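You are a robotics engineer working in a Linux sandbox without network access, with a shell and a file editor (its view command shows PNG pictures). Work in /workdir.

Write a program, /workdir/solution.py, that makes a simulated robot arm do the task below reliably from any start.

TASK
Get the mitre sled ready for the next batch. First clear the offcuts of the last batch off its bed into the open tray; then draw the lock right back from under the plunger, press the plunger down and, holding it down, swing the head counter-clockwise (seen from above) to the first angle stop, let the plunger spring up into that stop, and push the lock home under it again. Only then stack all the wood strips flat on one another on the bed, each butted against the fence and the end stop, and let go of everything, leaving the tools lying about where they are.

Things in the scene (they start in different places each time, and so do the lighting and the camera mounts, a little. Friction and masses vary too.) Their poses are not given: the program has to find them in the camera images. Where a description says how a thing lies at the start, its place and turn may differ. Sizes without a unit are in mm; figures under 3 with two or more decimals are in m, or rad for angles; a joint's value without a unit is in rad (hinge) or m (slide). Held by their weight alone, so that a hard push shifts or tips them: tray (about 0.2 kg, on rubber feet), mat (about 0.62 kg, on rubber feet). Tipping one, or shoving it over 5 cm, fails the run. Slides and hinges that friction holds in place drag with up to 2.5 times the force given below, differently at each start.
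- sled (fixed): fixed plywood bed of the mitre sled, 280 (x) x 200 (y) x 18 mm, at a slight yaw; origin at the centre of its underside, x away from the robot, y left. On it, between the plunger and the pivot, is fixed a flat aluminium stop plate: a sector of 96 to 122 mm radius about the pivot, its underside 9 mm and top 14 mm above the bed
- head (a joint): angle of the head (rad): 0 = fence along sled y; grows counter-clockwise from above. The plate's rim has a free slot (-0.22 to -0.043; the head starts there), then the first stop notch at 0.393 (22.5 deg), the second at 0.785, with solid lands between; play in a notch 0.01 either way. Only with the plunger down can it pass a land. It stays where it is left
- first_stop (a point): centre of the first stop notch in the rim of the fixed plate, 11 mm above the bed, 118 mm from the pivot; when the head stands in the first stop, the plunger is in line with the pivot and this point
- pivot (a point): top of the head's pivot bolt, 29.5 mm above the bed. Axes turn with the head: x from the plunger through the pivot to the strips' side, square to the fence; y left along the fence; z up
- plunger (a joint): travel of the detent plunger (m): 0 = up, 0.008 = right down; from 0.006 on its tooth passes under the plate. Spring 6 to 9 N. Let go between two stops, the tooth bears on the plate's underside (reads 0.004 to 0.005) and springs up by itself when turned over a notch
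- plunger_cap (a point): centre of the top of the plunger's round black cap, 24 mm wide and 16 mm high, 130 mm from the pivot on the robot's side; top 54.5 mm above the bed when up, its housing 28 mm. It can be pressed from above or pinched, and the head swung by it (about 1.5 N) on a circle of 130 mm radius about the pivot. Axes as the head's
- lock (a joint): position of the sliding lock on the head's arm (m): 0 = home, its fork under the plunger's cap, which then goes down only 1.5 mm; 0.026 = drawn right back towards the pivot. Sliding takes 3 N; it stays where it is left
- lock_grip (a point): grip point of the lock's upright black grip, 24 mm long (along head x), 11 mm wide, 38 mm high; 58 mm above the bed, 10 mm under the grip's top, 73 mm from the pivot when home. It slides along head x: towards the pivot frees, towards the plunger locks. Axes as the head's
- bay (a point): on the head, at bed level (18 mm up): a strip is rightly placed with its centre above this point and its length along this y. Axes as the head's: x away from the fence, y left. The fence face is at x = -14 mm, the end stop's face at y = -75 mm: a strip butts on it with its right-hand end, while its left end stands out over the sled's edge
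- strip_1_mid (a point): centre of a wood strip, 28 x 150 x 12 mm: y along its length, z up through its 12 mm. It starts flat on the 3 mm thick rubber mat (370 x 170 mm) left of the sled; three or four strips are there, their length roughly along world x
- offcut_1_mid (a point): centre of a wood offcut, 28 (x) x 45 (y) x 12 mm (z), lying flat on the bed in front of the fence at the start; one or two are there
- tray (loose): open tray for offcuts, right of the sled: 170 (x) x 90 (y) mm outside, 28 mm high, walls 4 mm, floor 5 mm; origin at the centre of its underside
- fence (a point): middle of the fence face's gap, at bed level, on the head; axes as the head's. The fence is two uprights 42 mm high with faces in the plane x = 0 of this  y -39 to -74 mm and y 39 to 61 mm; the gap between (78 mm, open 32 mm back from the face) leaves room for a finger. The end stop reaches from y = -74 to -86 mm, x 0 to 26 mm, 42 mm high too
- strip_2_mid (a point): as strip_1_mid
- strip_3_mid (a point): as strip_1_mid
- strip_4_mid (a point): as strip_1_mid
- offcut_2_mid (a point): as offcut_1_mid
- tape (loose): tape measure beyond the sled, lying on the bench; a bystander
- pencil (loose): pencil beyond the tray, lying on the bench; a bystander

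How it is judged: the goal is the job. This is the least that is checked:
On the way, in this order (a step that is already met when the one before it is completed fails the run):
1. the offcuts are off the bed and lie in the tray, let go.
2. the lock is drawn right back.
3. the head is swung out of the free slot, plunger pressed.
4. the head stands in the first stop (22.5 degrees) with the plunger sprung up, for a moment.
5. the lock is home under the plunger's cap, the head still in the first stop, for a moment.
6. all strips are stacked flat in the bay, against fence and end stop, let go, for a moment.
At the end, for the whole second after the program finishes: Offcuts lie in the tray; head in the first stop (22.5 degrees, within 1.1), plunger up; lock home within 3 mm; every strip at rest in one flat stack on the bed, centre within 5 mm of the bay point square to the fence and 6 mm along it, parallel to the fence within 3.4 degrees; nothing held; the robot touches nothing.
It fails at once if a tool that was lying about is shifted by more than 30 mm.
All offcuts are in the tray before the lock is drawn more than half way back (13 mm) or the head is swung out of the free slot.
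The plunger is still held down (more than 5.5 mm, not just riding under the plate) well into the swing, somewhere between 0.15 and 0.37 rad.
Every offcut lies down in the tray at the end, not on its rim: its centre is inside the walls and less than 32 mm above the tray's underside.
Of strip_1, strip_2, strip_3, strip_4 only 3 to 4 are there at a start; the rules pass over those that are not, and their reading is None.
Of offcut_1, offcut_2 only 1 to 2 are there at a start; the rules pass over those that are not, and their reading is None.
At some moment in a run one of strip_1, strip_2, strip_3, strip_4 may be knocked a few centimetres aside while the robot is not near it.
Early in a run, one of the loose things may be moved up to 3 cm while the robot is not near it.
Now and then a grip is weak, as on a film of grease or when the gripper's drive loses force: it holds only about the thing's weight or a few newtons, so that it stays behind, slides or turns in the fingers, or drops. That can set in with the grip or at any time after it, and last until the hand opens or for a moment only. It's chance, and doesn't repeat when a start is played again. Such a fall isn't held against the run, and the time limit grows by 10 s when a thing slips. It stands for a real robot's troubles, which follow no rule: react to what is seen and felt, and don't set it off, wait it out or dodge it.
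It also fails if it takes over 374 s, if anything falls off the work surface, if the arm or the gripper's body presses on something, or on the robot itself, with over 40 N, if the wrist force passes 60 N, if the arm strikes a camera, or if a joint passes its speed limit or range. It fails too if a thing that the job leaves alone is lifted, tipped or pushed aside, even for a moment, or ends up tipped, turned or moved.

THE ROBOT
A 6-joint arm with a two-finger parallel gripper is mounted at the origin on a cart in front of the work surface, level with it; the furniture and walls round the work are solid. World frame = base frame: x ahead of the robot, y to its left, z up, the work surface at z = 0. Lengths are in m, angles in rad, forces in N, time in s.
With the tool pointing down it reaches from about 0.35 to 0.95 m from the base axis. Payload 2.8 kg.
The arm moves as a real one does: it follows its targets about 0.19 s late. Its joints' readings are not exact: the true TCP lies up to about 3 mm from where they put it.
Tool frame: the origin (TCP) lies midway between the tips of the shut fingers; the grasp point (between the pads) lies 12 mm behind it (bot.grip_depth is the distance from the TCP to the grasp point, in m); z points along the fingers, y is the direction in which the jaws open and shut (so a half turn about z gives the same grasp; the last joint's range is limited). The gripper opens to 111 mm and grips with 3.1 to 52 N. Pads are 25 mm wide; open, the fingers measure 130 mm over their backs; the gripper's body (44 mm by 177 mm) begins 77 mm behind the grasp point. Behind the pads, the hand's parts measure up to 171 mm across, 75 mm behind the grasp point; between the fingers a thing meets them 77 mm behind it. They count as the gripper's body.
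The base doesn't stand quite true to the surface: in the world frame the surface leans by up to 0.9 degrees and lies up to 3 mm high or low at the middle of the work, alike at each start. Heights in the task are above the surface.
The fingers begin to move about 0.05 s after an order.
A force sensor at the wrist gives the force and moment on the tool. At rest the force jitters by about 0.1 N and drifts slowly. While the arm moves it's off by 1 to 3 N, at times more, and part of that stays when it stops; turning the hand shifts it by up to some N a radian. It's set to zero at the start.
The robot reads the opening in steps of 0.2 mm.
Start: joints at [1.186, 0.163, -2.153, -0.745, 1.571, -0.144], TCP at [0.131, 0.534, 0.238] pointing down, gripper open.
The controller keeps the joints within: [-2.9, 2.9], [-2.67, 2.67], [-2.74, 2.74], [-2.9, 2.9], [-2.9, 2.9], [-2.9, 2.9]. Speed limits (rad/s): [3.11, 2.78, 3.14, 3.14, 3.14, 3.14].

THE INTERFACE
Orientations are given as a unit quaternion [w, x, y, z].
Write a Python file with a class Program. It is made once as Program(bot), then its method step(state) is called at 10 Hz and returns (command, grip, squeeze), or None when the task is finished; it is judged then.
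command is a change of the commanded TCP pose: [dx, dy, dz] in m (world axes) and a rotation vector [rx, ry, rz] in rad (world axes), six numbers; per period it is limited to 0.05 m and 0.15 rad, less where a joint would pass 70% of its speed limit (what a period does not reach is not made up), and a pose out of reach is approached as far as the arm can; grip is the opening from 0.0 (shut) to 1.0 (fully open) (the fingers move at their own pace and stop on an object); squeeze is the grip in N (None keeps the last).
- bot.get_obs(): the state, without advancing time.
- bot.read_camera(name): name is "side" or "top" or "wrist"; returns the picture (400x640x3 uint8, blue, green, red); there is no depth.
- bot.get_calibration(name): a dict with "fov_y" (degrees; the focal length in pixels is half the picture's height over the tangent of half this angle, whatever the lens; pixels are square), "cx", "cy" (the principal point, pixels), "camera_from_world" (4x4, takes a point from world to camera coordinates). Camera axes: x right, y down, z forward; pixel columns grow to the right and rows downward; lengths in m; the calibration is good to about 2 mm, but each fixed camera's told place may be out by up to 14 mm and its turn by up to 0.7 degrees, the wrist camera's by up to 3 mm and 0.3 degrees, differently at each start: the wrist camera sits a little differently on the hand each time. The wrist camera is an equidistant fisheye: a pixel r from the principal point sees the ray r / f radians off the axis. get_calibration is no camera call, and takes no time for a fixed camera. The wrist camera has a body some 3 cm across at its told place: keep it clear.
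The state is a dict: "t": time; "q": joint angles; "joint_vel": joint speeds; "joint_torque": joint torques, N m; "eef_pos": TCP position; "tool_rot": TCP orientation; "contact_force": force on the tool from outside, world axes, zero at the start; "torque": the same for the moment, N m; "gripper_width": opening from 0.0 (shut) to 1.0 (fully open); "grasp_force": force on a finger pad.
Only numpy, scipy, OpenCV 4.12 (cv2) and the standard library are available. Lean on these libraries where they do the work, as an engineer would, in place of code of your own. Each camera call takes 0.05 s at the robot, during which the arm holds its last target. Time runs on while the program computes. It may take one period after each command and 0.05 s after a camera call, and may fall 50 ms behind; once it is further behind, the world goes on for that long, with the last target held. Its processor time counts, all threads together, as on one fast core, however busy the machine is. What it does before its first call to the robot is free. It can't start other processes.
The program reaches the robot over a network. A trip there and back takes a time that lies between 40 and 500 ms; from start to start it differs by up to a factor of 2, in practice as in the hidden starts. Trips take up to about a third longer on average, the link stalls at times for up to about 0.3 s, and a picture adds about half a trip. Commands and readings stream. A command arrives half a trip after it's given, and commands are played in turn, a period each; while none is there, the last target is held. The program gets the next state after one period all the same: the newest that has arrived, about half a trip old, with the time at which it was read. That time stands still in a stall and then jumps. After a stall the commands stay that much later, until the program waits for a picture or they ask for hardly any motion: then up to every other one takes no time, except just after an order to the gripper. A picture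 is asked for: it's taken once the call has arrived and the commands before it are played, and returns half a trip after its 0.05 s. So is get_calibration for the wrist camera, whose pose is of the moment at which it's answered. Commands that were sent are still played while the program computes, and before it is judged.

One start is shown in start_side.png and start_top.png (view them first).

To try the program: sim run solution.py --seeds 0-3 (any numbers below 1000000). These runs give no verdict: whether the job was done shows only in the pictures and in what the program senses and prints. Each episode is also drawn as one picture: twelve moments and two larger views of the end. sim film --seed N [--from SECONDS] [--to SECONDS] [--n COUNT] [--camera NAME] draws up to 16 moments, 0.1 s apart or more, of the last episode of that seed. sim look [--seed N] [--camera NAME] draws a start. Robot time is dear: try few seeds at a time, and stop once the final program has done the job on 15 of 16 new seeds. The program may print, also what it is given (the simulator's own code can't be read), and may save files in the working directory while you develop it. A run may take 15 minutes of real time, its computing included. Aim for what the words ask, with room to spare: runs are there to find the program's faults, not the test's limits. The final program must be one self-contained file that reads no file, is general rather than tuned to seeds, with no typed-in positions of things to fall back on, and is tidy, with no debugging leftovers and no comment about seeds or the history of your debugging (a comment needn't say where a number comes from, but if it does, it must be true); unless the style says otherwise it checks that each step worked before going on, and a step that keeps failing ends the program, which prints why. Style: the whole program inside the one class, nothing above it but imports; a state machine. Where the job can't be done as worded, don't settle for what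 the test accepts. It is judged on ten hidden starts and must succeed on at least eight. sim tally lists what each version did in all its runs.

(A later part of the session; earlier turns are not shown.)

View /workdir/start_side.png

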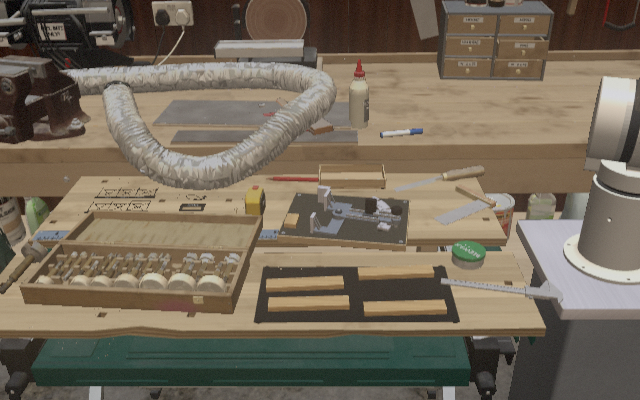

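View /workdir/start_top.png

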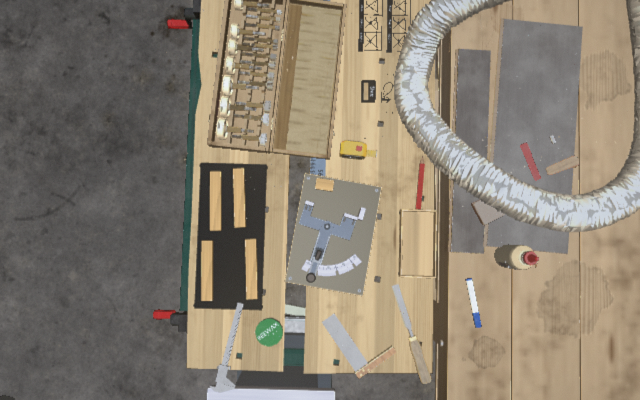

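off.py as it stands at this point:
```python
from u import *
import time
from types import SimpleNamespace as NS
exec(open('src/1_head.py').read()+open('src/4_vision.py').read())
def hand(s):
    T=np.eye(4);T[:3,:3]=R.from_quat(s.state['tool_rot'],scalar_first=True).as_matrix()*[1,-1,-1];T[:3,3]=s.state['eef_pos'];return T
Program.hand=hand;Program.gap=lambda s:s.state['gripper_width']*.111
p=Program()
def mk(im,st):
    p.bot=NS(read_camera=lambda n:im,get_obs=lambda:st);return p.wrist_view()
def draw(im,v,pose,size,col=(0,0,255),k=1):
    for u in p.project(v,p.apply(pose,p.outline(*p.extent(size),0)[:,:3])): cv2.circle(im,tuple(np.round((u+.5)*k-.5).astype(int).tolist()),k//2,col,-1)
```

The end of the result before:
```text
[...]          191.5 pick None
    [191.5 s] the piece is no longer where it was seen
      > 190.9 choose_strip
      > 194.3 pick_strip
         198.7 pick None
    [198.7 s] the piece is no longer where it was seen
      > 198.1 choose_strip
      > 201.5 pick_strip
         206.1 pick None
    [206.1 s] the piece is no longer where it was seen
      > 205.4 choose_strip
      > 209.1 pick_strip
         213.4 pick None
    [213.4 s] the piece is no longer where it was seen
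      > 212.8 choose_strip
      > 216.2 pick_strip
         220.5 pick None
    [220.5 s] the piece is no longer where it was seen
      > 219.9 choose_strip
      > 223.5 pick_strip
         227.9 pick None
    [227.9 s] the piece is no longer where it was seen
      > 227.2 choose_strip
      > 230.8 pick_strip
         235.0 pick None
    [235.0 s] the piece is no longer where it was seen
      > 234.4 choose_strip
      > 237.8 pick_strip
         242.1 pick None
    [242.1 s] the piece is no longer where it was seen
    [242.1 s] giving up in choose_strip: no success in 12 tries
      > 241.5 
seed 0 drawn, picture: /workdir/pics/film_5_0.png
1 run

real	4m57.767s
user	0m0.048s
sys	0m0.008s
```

```bash
cd /workdir; cat > lg.py <<'E'
from off import *
import sys
np.set_printoptions(precision=1,floatmode='fixed')
V,L=pickle.load(open(f'd/r_{sys.argv[1]}.pkl','rb'))
S=V[-1]['sled']@p.frame(.015,.02)
for rng in sys.argv[2:]:
  a,b,*k=map(float,rng.split(':'))
  B=S@p.frame(yaw=k[1] if len(k)>1 else 0)
  for st,tg,w,F in [l for l in L if a<=l[0]['t']<=b][::int(k[0]) if k else 1]:
    p.state=st;print('%.1f'%st['t'],p.coords(tg,B)[:3]*1e3,p.coords(p.hand(),B)[:3]*1e3,'F',F@B[:3,:3],'g %.1f %.1f'%(p.gap()*1e3,st['grasp_force']),w.split('/')[-1])
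  print()
E
cat > sv.py <<'E'
from off import *
import sys
V,L=pickle.load(open(f'd/r_{sys.argv[1]}.pkl','rb'))
if len(sys.argv)==2: print([(i,round(v['t']),v['tag']) for i,v in enumerate(V)]);sys.exit()
o=[]
for a in sys.argv[2:]:
  for v in ([min(V,key=lambda v:abs(v['t']-float(a)))] if a[0].isdigit() else [v for v in V if a in v['tag']]):
    im=v['image'].copy();cv2.drawContours(im,cv2.findContours(v['clear'],cv2.RETR_LIST,1)[0],-1,(255,0,0));cv2.putText(im,'%.0f %s'%(v['t'],v['tag']),(5,390),0,.6,(0,255,0),2);o.append(im)
while len(o)%3:o.append(o[0]*0)
cv2.imwrite('d/m.png',np.vstack([np.hstack(o[i:i+3]) for i in range(0,len(o),3)]))
E
python3 lg.py 45144 17.5:19.8:2 37:41:2 75:80:2:-.194 93:97:2:-.194 102:111:2:0.1 140:142:2:.39; python3 sv.py 45144 22 27.5 34 66 71 82.6 113 155 162
```

View /workdir/d/m.png

```text
17.6 [45.9  0.1  3.1] [46.4  0.1  5.3] F [ 0.0  0.0 -0.1] g 0.4 0.0 feel
17.7 [45.9  0.1  2.5] [46.0  0.3  4.3] F [-0.6  0.1  0.0] g 0.4 0.0 feel
17.9 [45.9  0.1  1.9] [45.7  0.2  3.5] F [-0.2  0.7  0.3] g 0.4 0.0 feel
18.2 [45.9  0.1  1.3] [45.6  0.9  2.0] F [ 0.2  0.2 -0.2] g 0.4 0.0 feel
18.3 [45.9  0.1  0.7] [45.6  1.0  1.6] F [ 0.0 -0.1  0.1] g 0.4 0.0 feel
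18.5 [45.9  0.1  0.1] [45.5  1.1  1.1] F [-0.1 -0.1  0.3] g 0.4 0.0 feel
18.8 [45.9  0.1 -0.5] [46.1  0.8  0.6] F [-0.2  0.0  0.1] g 0.4 0.0 feel
19.0 [45.9  0.1  0.0] [46.0  0.8  0.0] F [-1.0  0.5  2.1] g 0.4 1.1 feel
19.2 [45.9  0.1 16.9] [46.2  0.7 -0.1] F [-7.3  3.0 11.6] g 0.4 5.8 glide
19.3 [45.9  0.1 51.5] [46.3  0.7 -0.1] F [-11.9   4.7  17.1] g 0.4 8.5 glide
19.6 [45.9  0.1 80.3] [46.5  0.6 -0.1] F [-16.7   6.7  25.2] g 0.4 12.5 glide
19.8 [45.9  0.1 85.0] [45.7  0.9  5.1] F [-0.1 -0.3 -0.9] g 0.4 0.0 glide

37.0 [-100.3 -207.8   -6.3] [-100.3 -208.1   -5.5] F [-0.0  0.0 -0.1] g 27.9 25.0 feel
37.2 [-100.3 -207.8   -6.9] [-100.3 -208.1   -5.6] F [-0.0 -0.2 -0.1] g 27.9 25.0 feel
37.4 [-100.3 -207.8   -7.5] [-100.6 -207.9   -6.3] F [-0.1 -0.4 -0.2] g 27.9 25.0 feel
37.6 [-100.3 -207.8   -8.1] [-100.7 -207.6   -6.8] F [ 0.0 -0.6 -0.2] g 27.9 25.0 feel
37.8 [-100.3 -207.8   -8.7] [-100.7 -207.7   -7.2] F [-0.2 -0.3 -0.3] g 27.9 25.0 feel
38.0 [-100.3 -207.8   -9.3] [-100.3 -207.8   -7.5] F [ 0.1 -0.2 -0.3] g 27.9 25.0 feel
38.2 [-100.3 -207.8   -9.9] [-100.2 -207.9   -8.1] F [-0.1 -0.7 -0.1] g 27.9 25.0 feel
38.4 [-100.3 -207.8  -10.5] [-100.2 -207.6   -8.9] F [ 0.1 -0.4  0.2] g 27.9 25.0 feel
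38.6 [-100.3 -207.8  -11.1] [-100.3 -207.5   -9.4] F [-0.2 -0.2 -0.4] g 27.9 25.0 feel
38.8 [-100.3 -207.8  -11.7] [-100.3 -207.4  -10.1] F [-0.0 -0.2 -0.3] g 27.9 25.0 feel
39.0 [-100.3 -207.8  -12.3] [-100.4 -207.3  -10.6] F [ 0.4 -0.0 -0.2] g 27.9 25.0 feel
39.2 [-100.3 -207.8  -12.9] [-100.0 -207.8  -11.1] F [-0.5  0.5 -0.3] g 27.9 25.0 feel
39.4 [-100.3 -207.8  -13.5] [-100.1 -207.7  -11.9] F [-0.1 -0.1 -0.0] g 27.9 25.0 feel
39.6 [-100.3 -207.8  -14.1] [-100.2 -207.6  -12.3] F [ 0.1  0.2 -0.5] g 27.9 25.0 feel
39.8 [-100.3 -207.8  -14.7] [-100.5 -207.7  -13.1] F [-0.6 -0.1 -0.4] g 27.9 25.0 feel
40.0 [-100.3 -207.8  -15.3] [-100.9 -207.8  -13.9] F [-0.2  0.2 -0.2] g 27.9 25.0 feel
40.2 [-100.3 -207.8  -14.0] [-100.4 -208.3  -14.0] F [-0.5  0.4  2.0] g 27.9 25.0 feel
40.4 [-100.3 -207.8  -14.0] [-100.0 -208.7  -14.0] F [-1.4  1.1  7.7] g 27.9 25.0 set_jaws
40.6 [-100.3 -207.8  -14.0] [ -99.7 -209.1  -14.1] F [-1.9  2.1 12.3] g 27.9 25.0 set_jaws
40.8 [-100.3 -207.8  -14.0] [ -99.7 -209.0  -14.3] F [-1.4  1.2 -1.7] g 29.2 0.0 set_jaws

75.1 [-73.5  -0.0  46.5] [-73.1   0.2  46.7] F [ 0.3  0.0 -0.0] g 31.0 0.0 set_jaws
75.2 [-73.5  -0.0  46.5] [-73.1   0.2  46.7] F [ 0.4  0.0 -0.1] g 31.0 0.0 set_jaws
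75.5 [-73.5  -0.0  46.5] [-73.1   0.2  46.7] F [0.3 0.1 0.2] g 19.7 0.0 set_jaws
75.7 [-73.1  -0.0  46.5] [-73.1   0.2  46.5] F [-1.8  0.0 13.2] g 10.8 25.0 glide
75.9 [-70.1  -0.0  46.5] [-73.1   0.2  46.5] F [-1.8  0.4 13.0] g 10.8 25.0 glide
76.0 [-65.1  -0.0  46.5] [-73.1   0.2  46.5] F [-2.0  0.3 13.2] g 10.8 25.0 glide
76.3 [-59.3  -0.0  46.5] [-73.1   0.3  46.5] F [-1.8  0.3 13.5] g 10.8 25.0 glide
76.4 [-53.8  -0.0  46.5] [-73.1   0.2  46.5] F [-1.9  0.6 13.6] g 10.8 25.0 glide
76.6 [-49.6  -0.0  46.5] [-71.3   0.3  46.5] F [-5.5 -2.3 14.6] g 10.8 25.0 glide
76.9 [-48.0  -0.0  46.5] [-64.8   0.3  46.5] F [-5.5 -1.4 13.7] g 10.8 25.0 glide
77.1 [-47.6  -0.0  46.5] [-59.1   0.3  46.5] F [-5.0 -0.8 13.7] g 10.8 25.0 feel
77.3 [-47.2  -0.0  46.5] [-54.5   0.3  46.5] F [-5.5 -0.7 15.0] g 10.8 25.0 feel
77.5 [-46.8  -0.0  46.5] [-50.9   0.3  46.5] F [-4.6 -0.9 14.8] g 10.8 25.0 feel
77.7 [-46.4  -0.0  46.5] [-49.9   0.3  46.5] F [-5.1 -0.9 14.3] g 10.8 25.0 feel
77.9 [-46.0  -0.0  46.5] [-49.4   0.2  46.5] F [-5.0 -1.2 14.4] g 10.8 25.0 feel
78.1 [-45.6  -0.0  46.5] [-49.0   0.3  46.5] F [-5.1 -0.8 14.6] g 10.8 25.0 feel
78.3 [-45.2  -0.0  46.5] [-48.6   0.3  46.5] F [-5.0 -1.1 14.5] g 10.8 25.0 feel
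78.5 [-44.8  -0.0  46.5] [-48.3   0.3  46.5] F [-4.9 -1.0 14.4] g 10.8 25.0 feel
78.7 [-44.4  -0.0  46.5] [-47.9   0.3  46.5] F [-4.9 -1.1 14.3] g 10.8 25.0 feel
78.8 [-44.0  -0.0  46.5] [-47.7   0.3  46.5] F [-6.9 -1.0 16.5] g 10.8 25.0 feel
78.9 [-43.6  -0.0  46.5] [-47.6   0.3  46.5] F [-8.0 -0.9 17.8] g 10.8 25.0 feel
79.2 [-47.4  -0.0  46.5] [-47.4   0.3  46.4] F [-14.4  -0.9  23.8] g 10.8 25.0 set_jaws
79.5 [-47.4  -0.0  46.5] [-47.3   0.3  46.4] F [-16.5  -0.3  25.1] g 10.8 25.1 set_jaws
79.7 [-47.4  -0.0  46.5] [-47.2   0.3  46.4] F [-18.0   0.5  26.7] g 10.8 25.1 set_jaws
79.9 [-47.4  -0.0  46.5] [-47.3   0.4  46.2] F [0.0 0.1 0.1] g 28.5 0.0 set_jaws

93.1 [-130.0    0.5   59.5] [-131.3    1.3   59.7] F [ 0.1 -0.3  0.3] g 0.4 0.0 settle
93.2 [-130.0    0.5   59.5] [-130.8    1.1   59.2] F [ 0.7 -0.2  0.7] g 0.4 0.0 settle
93.5 [-130.0    0.5   59.3] [-130.6    1.0   59.3] F [ 0.2  0.0 -0.1] g 0.4 0.0 glide
93.7 [-130.0    0.5   57.6] [-131.0    1.2   58.5] F [-0.3 -0.3 -0.1] g 0.4 0.0 glide
93.9 [-130.0    0.5   55.0] [-131.1    1.2   58.5] F [-0.0 -0.2  0.1] g 0.4 0.0 glide
94.0 [-130.0    0.5   52.0] [-131.1    0.9   58.4] F [-0.1 -0.1  0.2] g 0.4 0.0 glide
94.2 [-130.0    0.5   49.4] [-131.2    0.5   56.9] F [0.3 0.0 0.5] g 0.4 0.0 glide
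94.4 [-130.0    0.5   47.7] [-131.1    0.4   55.5] F [ 0.3 -0.3  0.4] g 0.4 0.0 glide
94.6 [-130.0    0.5   47.3] [-130.8    0.4   52.3] F [-4.1  1.4  6.5] g 0.4 3.2 feel
94.8 [-130.0    0.5   46.9] [-130.7    0.4   49.1] F [-5.9  2.2  7.8] g 0.4 3.8 feel
95.1 [-130.0    0.5   46.5] [-130.7    0.4   47.0] F [-6.6  2.1  8.5] g 0.4 4.2 feel
95.2 [-130.0    0.5   46.1] [-130.7    0.4   46.4] F [-7.2  2.4  8.5] g 0.4 4.3 feel
95.5 [-130.0    0.5   45.7] [-130.6    0.4   46.1] F [-7.8  2.1  9.8] g 0.4 4.9 feel
95.7 [-130.0    0.5   46.0] [-130.4    0.1   46.0] F [-12.8   2.1  16.8] g 0.4 8.4 settle
95.8 [-130.0    0.5   46.0] [-130.3   -0.2   45.9] F [-17.0   2.2  23.7] g 0.4 11.8 settle
96.1 [-130.0    0.5   46.0] [-130.1   -0.4   45.8] F [-20.9   2.4  30.1] g 0.4 15.0 settle
96.3 [-130.0    0.5   46.0] [-130.1   -0.5   45.8] F [-21.0   2.4  30.3] g 0.4 15.1 settle
96.5 [-130.0    0.5   46.0] [-130.1   -0.5   45.9] F [-21.1   2.6  30.4] g 0.4 15.1 swing_head
96.6 [-130.2   -0.4   46.8] [-130.2   -0.5   45.8] F [-21.0   2.5  30.1] g 0.4 15.1 set_jaws
96.8 [-130.2   -0.4   46.8] [-130.1   -0.4   45.8] F [-20.9   2.5  30.3] g 0.4 15.1 set_jaws

102.0 [-124.3   38.1   47.1] [-124.9   39.3   51.3] F [0.7 0.3 0.1] g 0.4 0.0 feel
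102.2 [-124.3   38.1   46.7] [-124.8   39.2   48.8] F [-5.1  3.3  8.0] g 0.4 3.9 feel
102.5 [-124.3   38.1   46.3] [-124.7   39.2   46.7] F [-4.9  3.4  8.2] g 0.4 4.3 feel
102.7 [-124.3   38.1   45.9] [-124.7   39.2   46.2] F [-5.9  3.6  8.4] g 0.4 4.4 feel
102.9 [-124.3   38.1   46.0] [-124.8   39.2   46.0] F [-5.6  3.5 12.1] g 0.4 6.1 feel
103.0 [-124.3   38.1   46.0] [-124.6   39.1   46.0] F [-8.6  4.9 17.9] g 0.4 9.1 settle
103.2 [-124.3   38.1   46.0] [-124.5   39.1   45.9] F [-12.1   5.9  24.5] g 0.4 12.3 settle
103.4 [-124.3   38.1   46.0] [-124.5   39.0   45.8] F [-14.6   6.5  29.3] g 0.4 14.8 settle
103.7 [-124.3   38.1   46.0] [-124.4   39.0   45.9] F [-14.5   6.4  29.1] g 0.4 14.8 settle
103.8 [-124.8   36.4   46.1] [-124.5   39.0   45.9] F [-14.4   6.6  29.5] g 0.4 14.8 swing_head
104.0 [-125.7   33.0   46.2] [-124.5   39.0   45.8] F [-14.4   6.3  29.5] g 0.4 14.8 swing_head
104.2 [-126.6   29.5   46.3] [-124.5   39.0   45.8] F [-14.5   6.6  29.3] g 0.4 14.8 swing_head
104.5 [-127.4   26.0   46.4] [-124.5   38.9   45.8] F [-14.4   5.6  29.1] g 0.4 14.6 swing_head
104.7 [-128.0   22.5   46.5] [-124.4   38.9   45.9] F [-9.4  3.1 25.3] g 0.4 12.9 swing_head
104.9 [-128.6   19.0   46.6] [-125.3   36.8   45.9] F [ 0.1  1.2 19.0] g 0.4 9.8 swing_head
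105.0 [-129.1   15.5   46.6] [-126.1   34.5   46.0] F [ 4.5 -0.2 12.9] g 0.4 6.5 swing_head
105.3 [-129.5   11.9   46.5] [-127.1   30.7   45.9] F [3.8 0.5 9.6] g 0.4 5.0 swing_head
105.5 [-129.7    8.4   46.5] [-127.8   27.4   45.9] F [ 1.4  1.2 11.7] g 0.4 6.4 swing_head
105.6 [-129.9    4.8   46.5] [-128.3   24.2   45.8] F [-0.4  2.0 14.9] g 0.4 7.5 swing_head
105.8 [-130.0    1.2   46.5] [-128.9   20.6   45.7] F [-1.6  1.9 16.6] g 0.4 8.2 swing_head
106.1 [-130.0   -2.3   46.5] [-129.3   16.9   45.7] F [-4.7  2.5 17.2] g 0.4 8.9 swing_head
106.2 [-129.9   -5.9   46.5] [-129.6   13.9   45.6] F [-6.3  2.5 18.1] g 0.4 9.3 swing_head
106.4 [-129.7   -9.5   46.5] [-129.8   10.4   45.6] F [-7.7  2.3 18.5] g 0.4 9.8 swing_head
106.7 [-129.3  -13.0   46.5] [-130.0    6.4   45.5] F [-9.2  2.2 19.5] g 0.4 10.2 swing_head
106.9 [-128.9  -16.6   46.6] [-130.0    2.7   45.5] F [-10.4   2.2  20.0] g 0.4 10.0 swing_head
107.0 [-128.4  -20.1   46.6] [-130.0   -0.6   45.5] F [-11.2   2.2  19.4] g 0.4 9.6 swing_head
107.3 [-127.8  -23.6   46.6] [-129.9   -4.6   45.4] F [-11.3   1.8  17.6] g 0.4 8.9 swing_head
107.5 [-127.1  -27.1   46.6] [-129.8   -7.9   45.4] F [-11.6   0.7  16.1] g 0.4 8.1 swing_head
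107.6 [-126.3  -30.6   46.6] [-129.5  -10.8   45.4] F [-12.3   0.9  14.9] g 0.4 7.2 swing_head
107.9 [-125.5  -34.1   46.6] [-128.6  -14.7   45.5] F [-6.4  1.7  7.7] g 0.4 4.2 swing_head
108.0 [-124.5  -37.5   46.5] [-127.7  -18.2   45.8] F [-6.8  1.7  8.1] g 0.4 4.1 swing_head
108.2 [-124.5  -37.5   46.5] [-127.0  -21.5   45.8] F [-7.9  1.8  9.1] g 0.4 4.3 settle
108.5 [-124.5  -37.5   46.5] [-126.1  -25.3   45.5] F [-7.7  1.4  8.1] g 0.4 4.2 settle
108.7 [-124.5  -37.5   46.5] [-125.2  -28.6   45.4] F [-8.1  0.4  8.1] g 0.4 4.3 settle
108.9 [-124.5  -37.5   46.5] [-124.8  -30.1   45.3] F [-8.4  0.5  8.4] g 0.4 4.4 settle
109.0 [-124.5  -37.5   48.1] [-124.8  -30.3   45.4] F [-8.6  0.5  8.3] g 0.4 4.3 glide
109.3 [-124.5  -37.5   50.9] [-124.8  -30.3   45.3] F [-8.9  0.3  8.3] g 0.4 4.3 glide
109.4 [-124.5  -37.5   52.5] [-124.7  -30.3   45.4] F [-8.6  0.4  8.4] g 0.4 4.4 glide
109.6 [-124.5  -37.5   52.5] [-124.8  -30.3   45.2] F [-7.9  0.1 11.9] g 0.4 6.0 settle
109.8 [-124.5  -37.5   52.5] [-124.9  -30.3   45.2] F [-4.6 -3.7 11.7] g 0.4 6.0 settle
110.0 [-124.5  -37.5   52.5] [-125.1  -30.0   46.9] F [-1.6 -2.1  7.1] g 0.4 3.9 settle
110.3 [-124.5  -37.5   52.5] [-125.2  -30.0   47.9] F [-1.3 -1.9  6.6] g 0.4 3.7 settle
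110.5 [-124.5  -37.5   63.9] [-125.2  -30.0   47.9] F [-1.3 -2.1  7.0] g 0.4 3.8 glide
110.6 [-124.5  -37.5   81.6] [-125.1  -30.0   47.9] F [-1.1 -2.5  6.9] g 0.4 3.7 glide
110.9 [-124.5  -37.5   85.0] [-125.1  -30.0   47.9] F [-1.2 -1.6  6.5] g 0.4 3.7 glide

140.1 [-48.5  -0.0  46.5] [-48.4   0.1  46.5] F [-0.2  0.2 -0.2] g 31.0 0.0 set_jaws
140.2 [-48.5  -0.0  46.5] [-48.4   0.1  46.5] F [-0.0  0.2  0.1] g 31.0 0.0 set_jaws
140.4 [-48.5  -0.0  46.5] [-48.3  -0.0  46.6] F [ 0.1  0.4 -0.3] g 25.2 0.0 set_jaws
140.6 [-48.5  -0.0  46.5] [-48.2   0.1  46.6] F [-1.6  3.8  3.9] g 10.8 25.0 set_jaws
140.8 [-50.2  -0.0  46.5] [-48.3   0.2  46.6] F [0.0 1.7 3.1] g 10.8 25.0 glide
141.0 [-54.6  -0.0  46.5] [-48.3   0.2  46.6] F [0.1 1.8 3.1] g 10.8 25.0 glide
141.2 [-60.2  -0.0  46.5] [-48.3   0.2  46.6] F [0.1 1.8 2.9] g 10.8 25.0 glide
141.4 [-65.9  -0.0  46.5] [-48.7   0.5  46.7] F [ 5.7 -9.8 -6.7] g 10.8 25.0 glide
141.6 [-70.3  -0.0  46.5] [-51.0   0.5  46.6] F [ 5.4 -8.0  3.2] g 10.8 25.0 glide
141.8 [-72.0  -0.0  46.5] [-54.6   0.3  46.4] F [ 5.1 -1.6 20.0] g 10.8 25.0 glide
```

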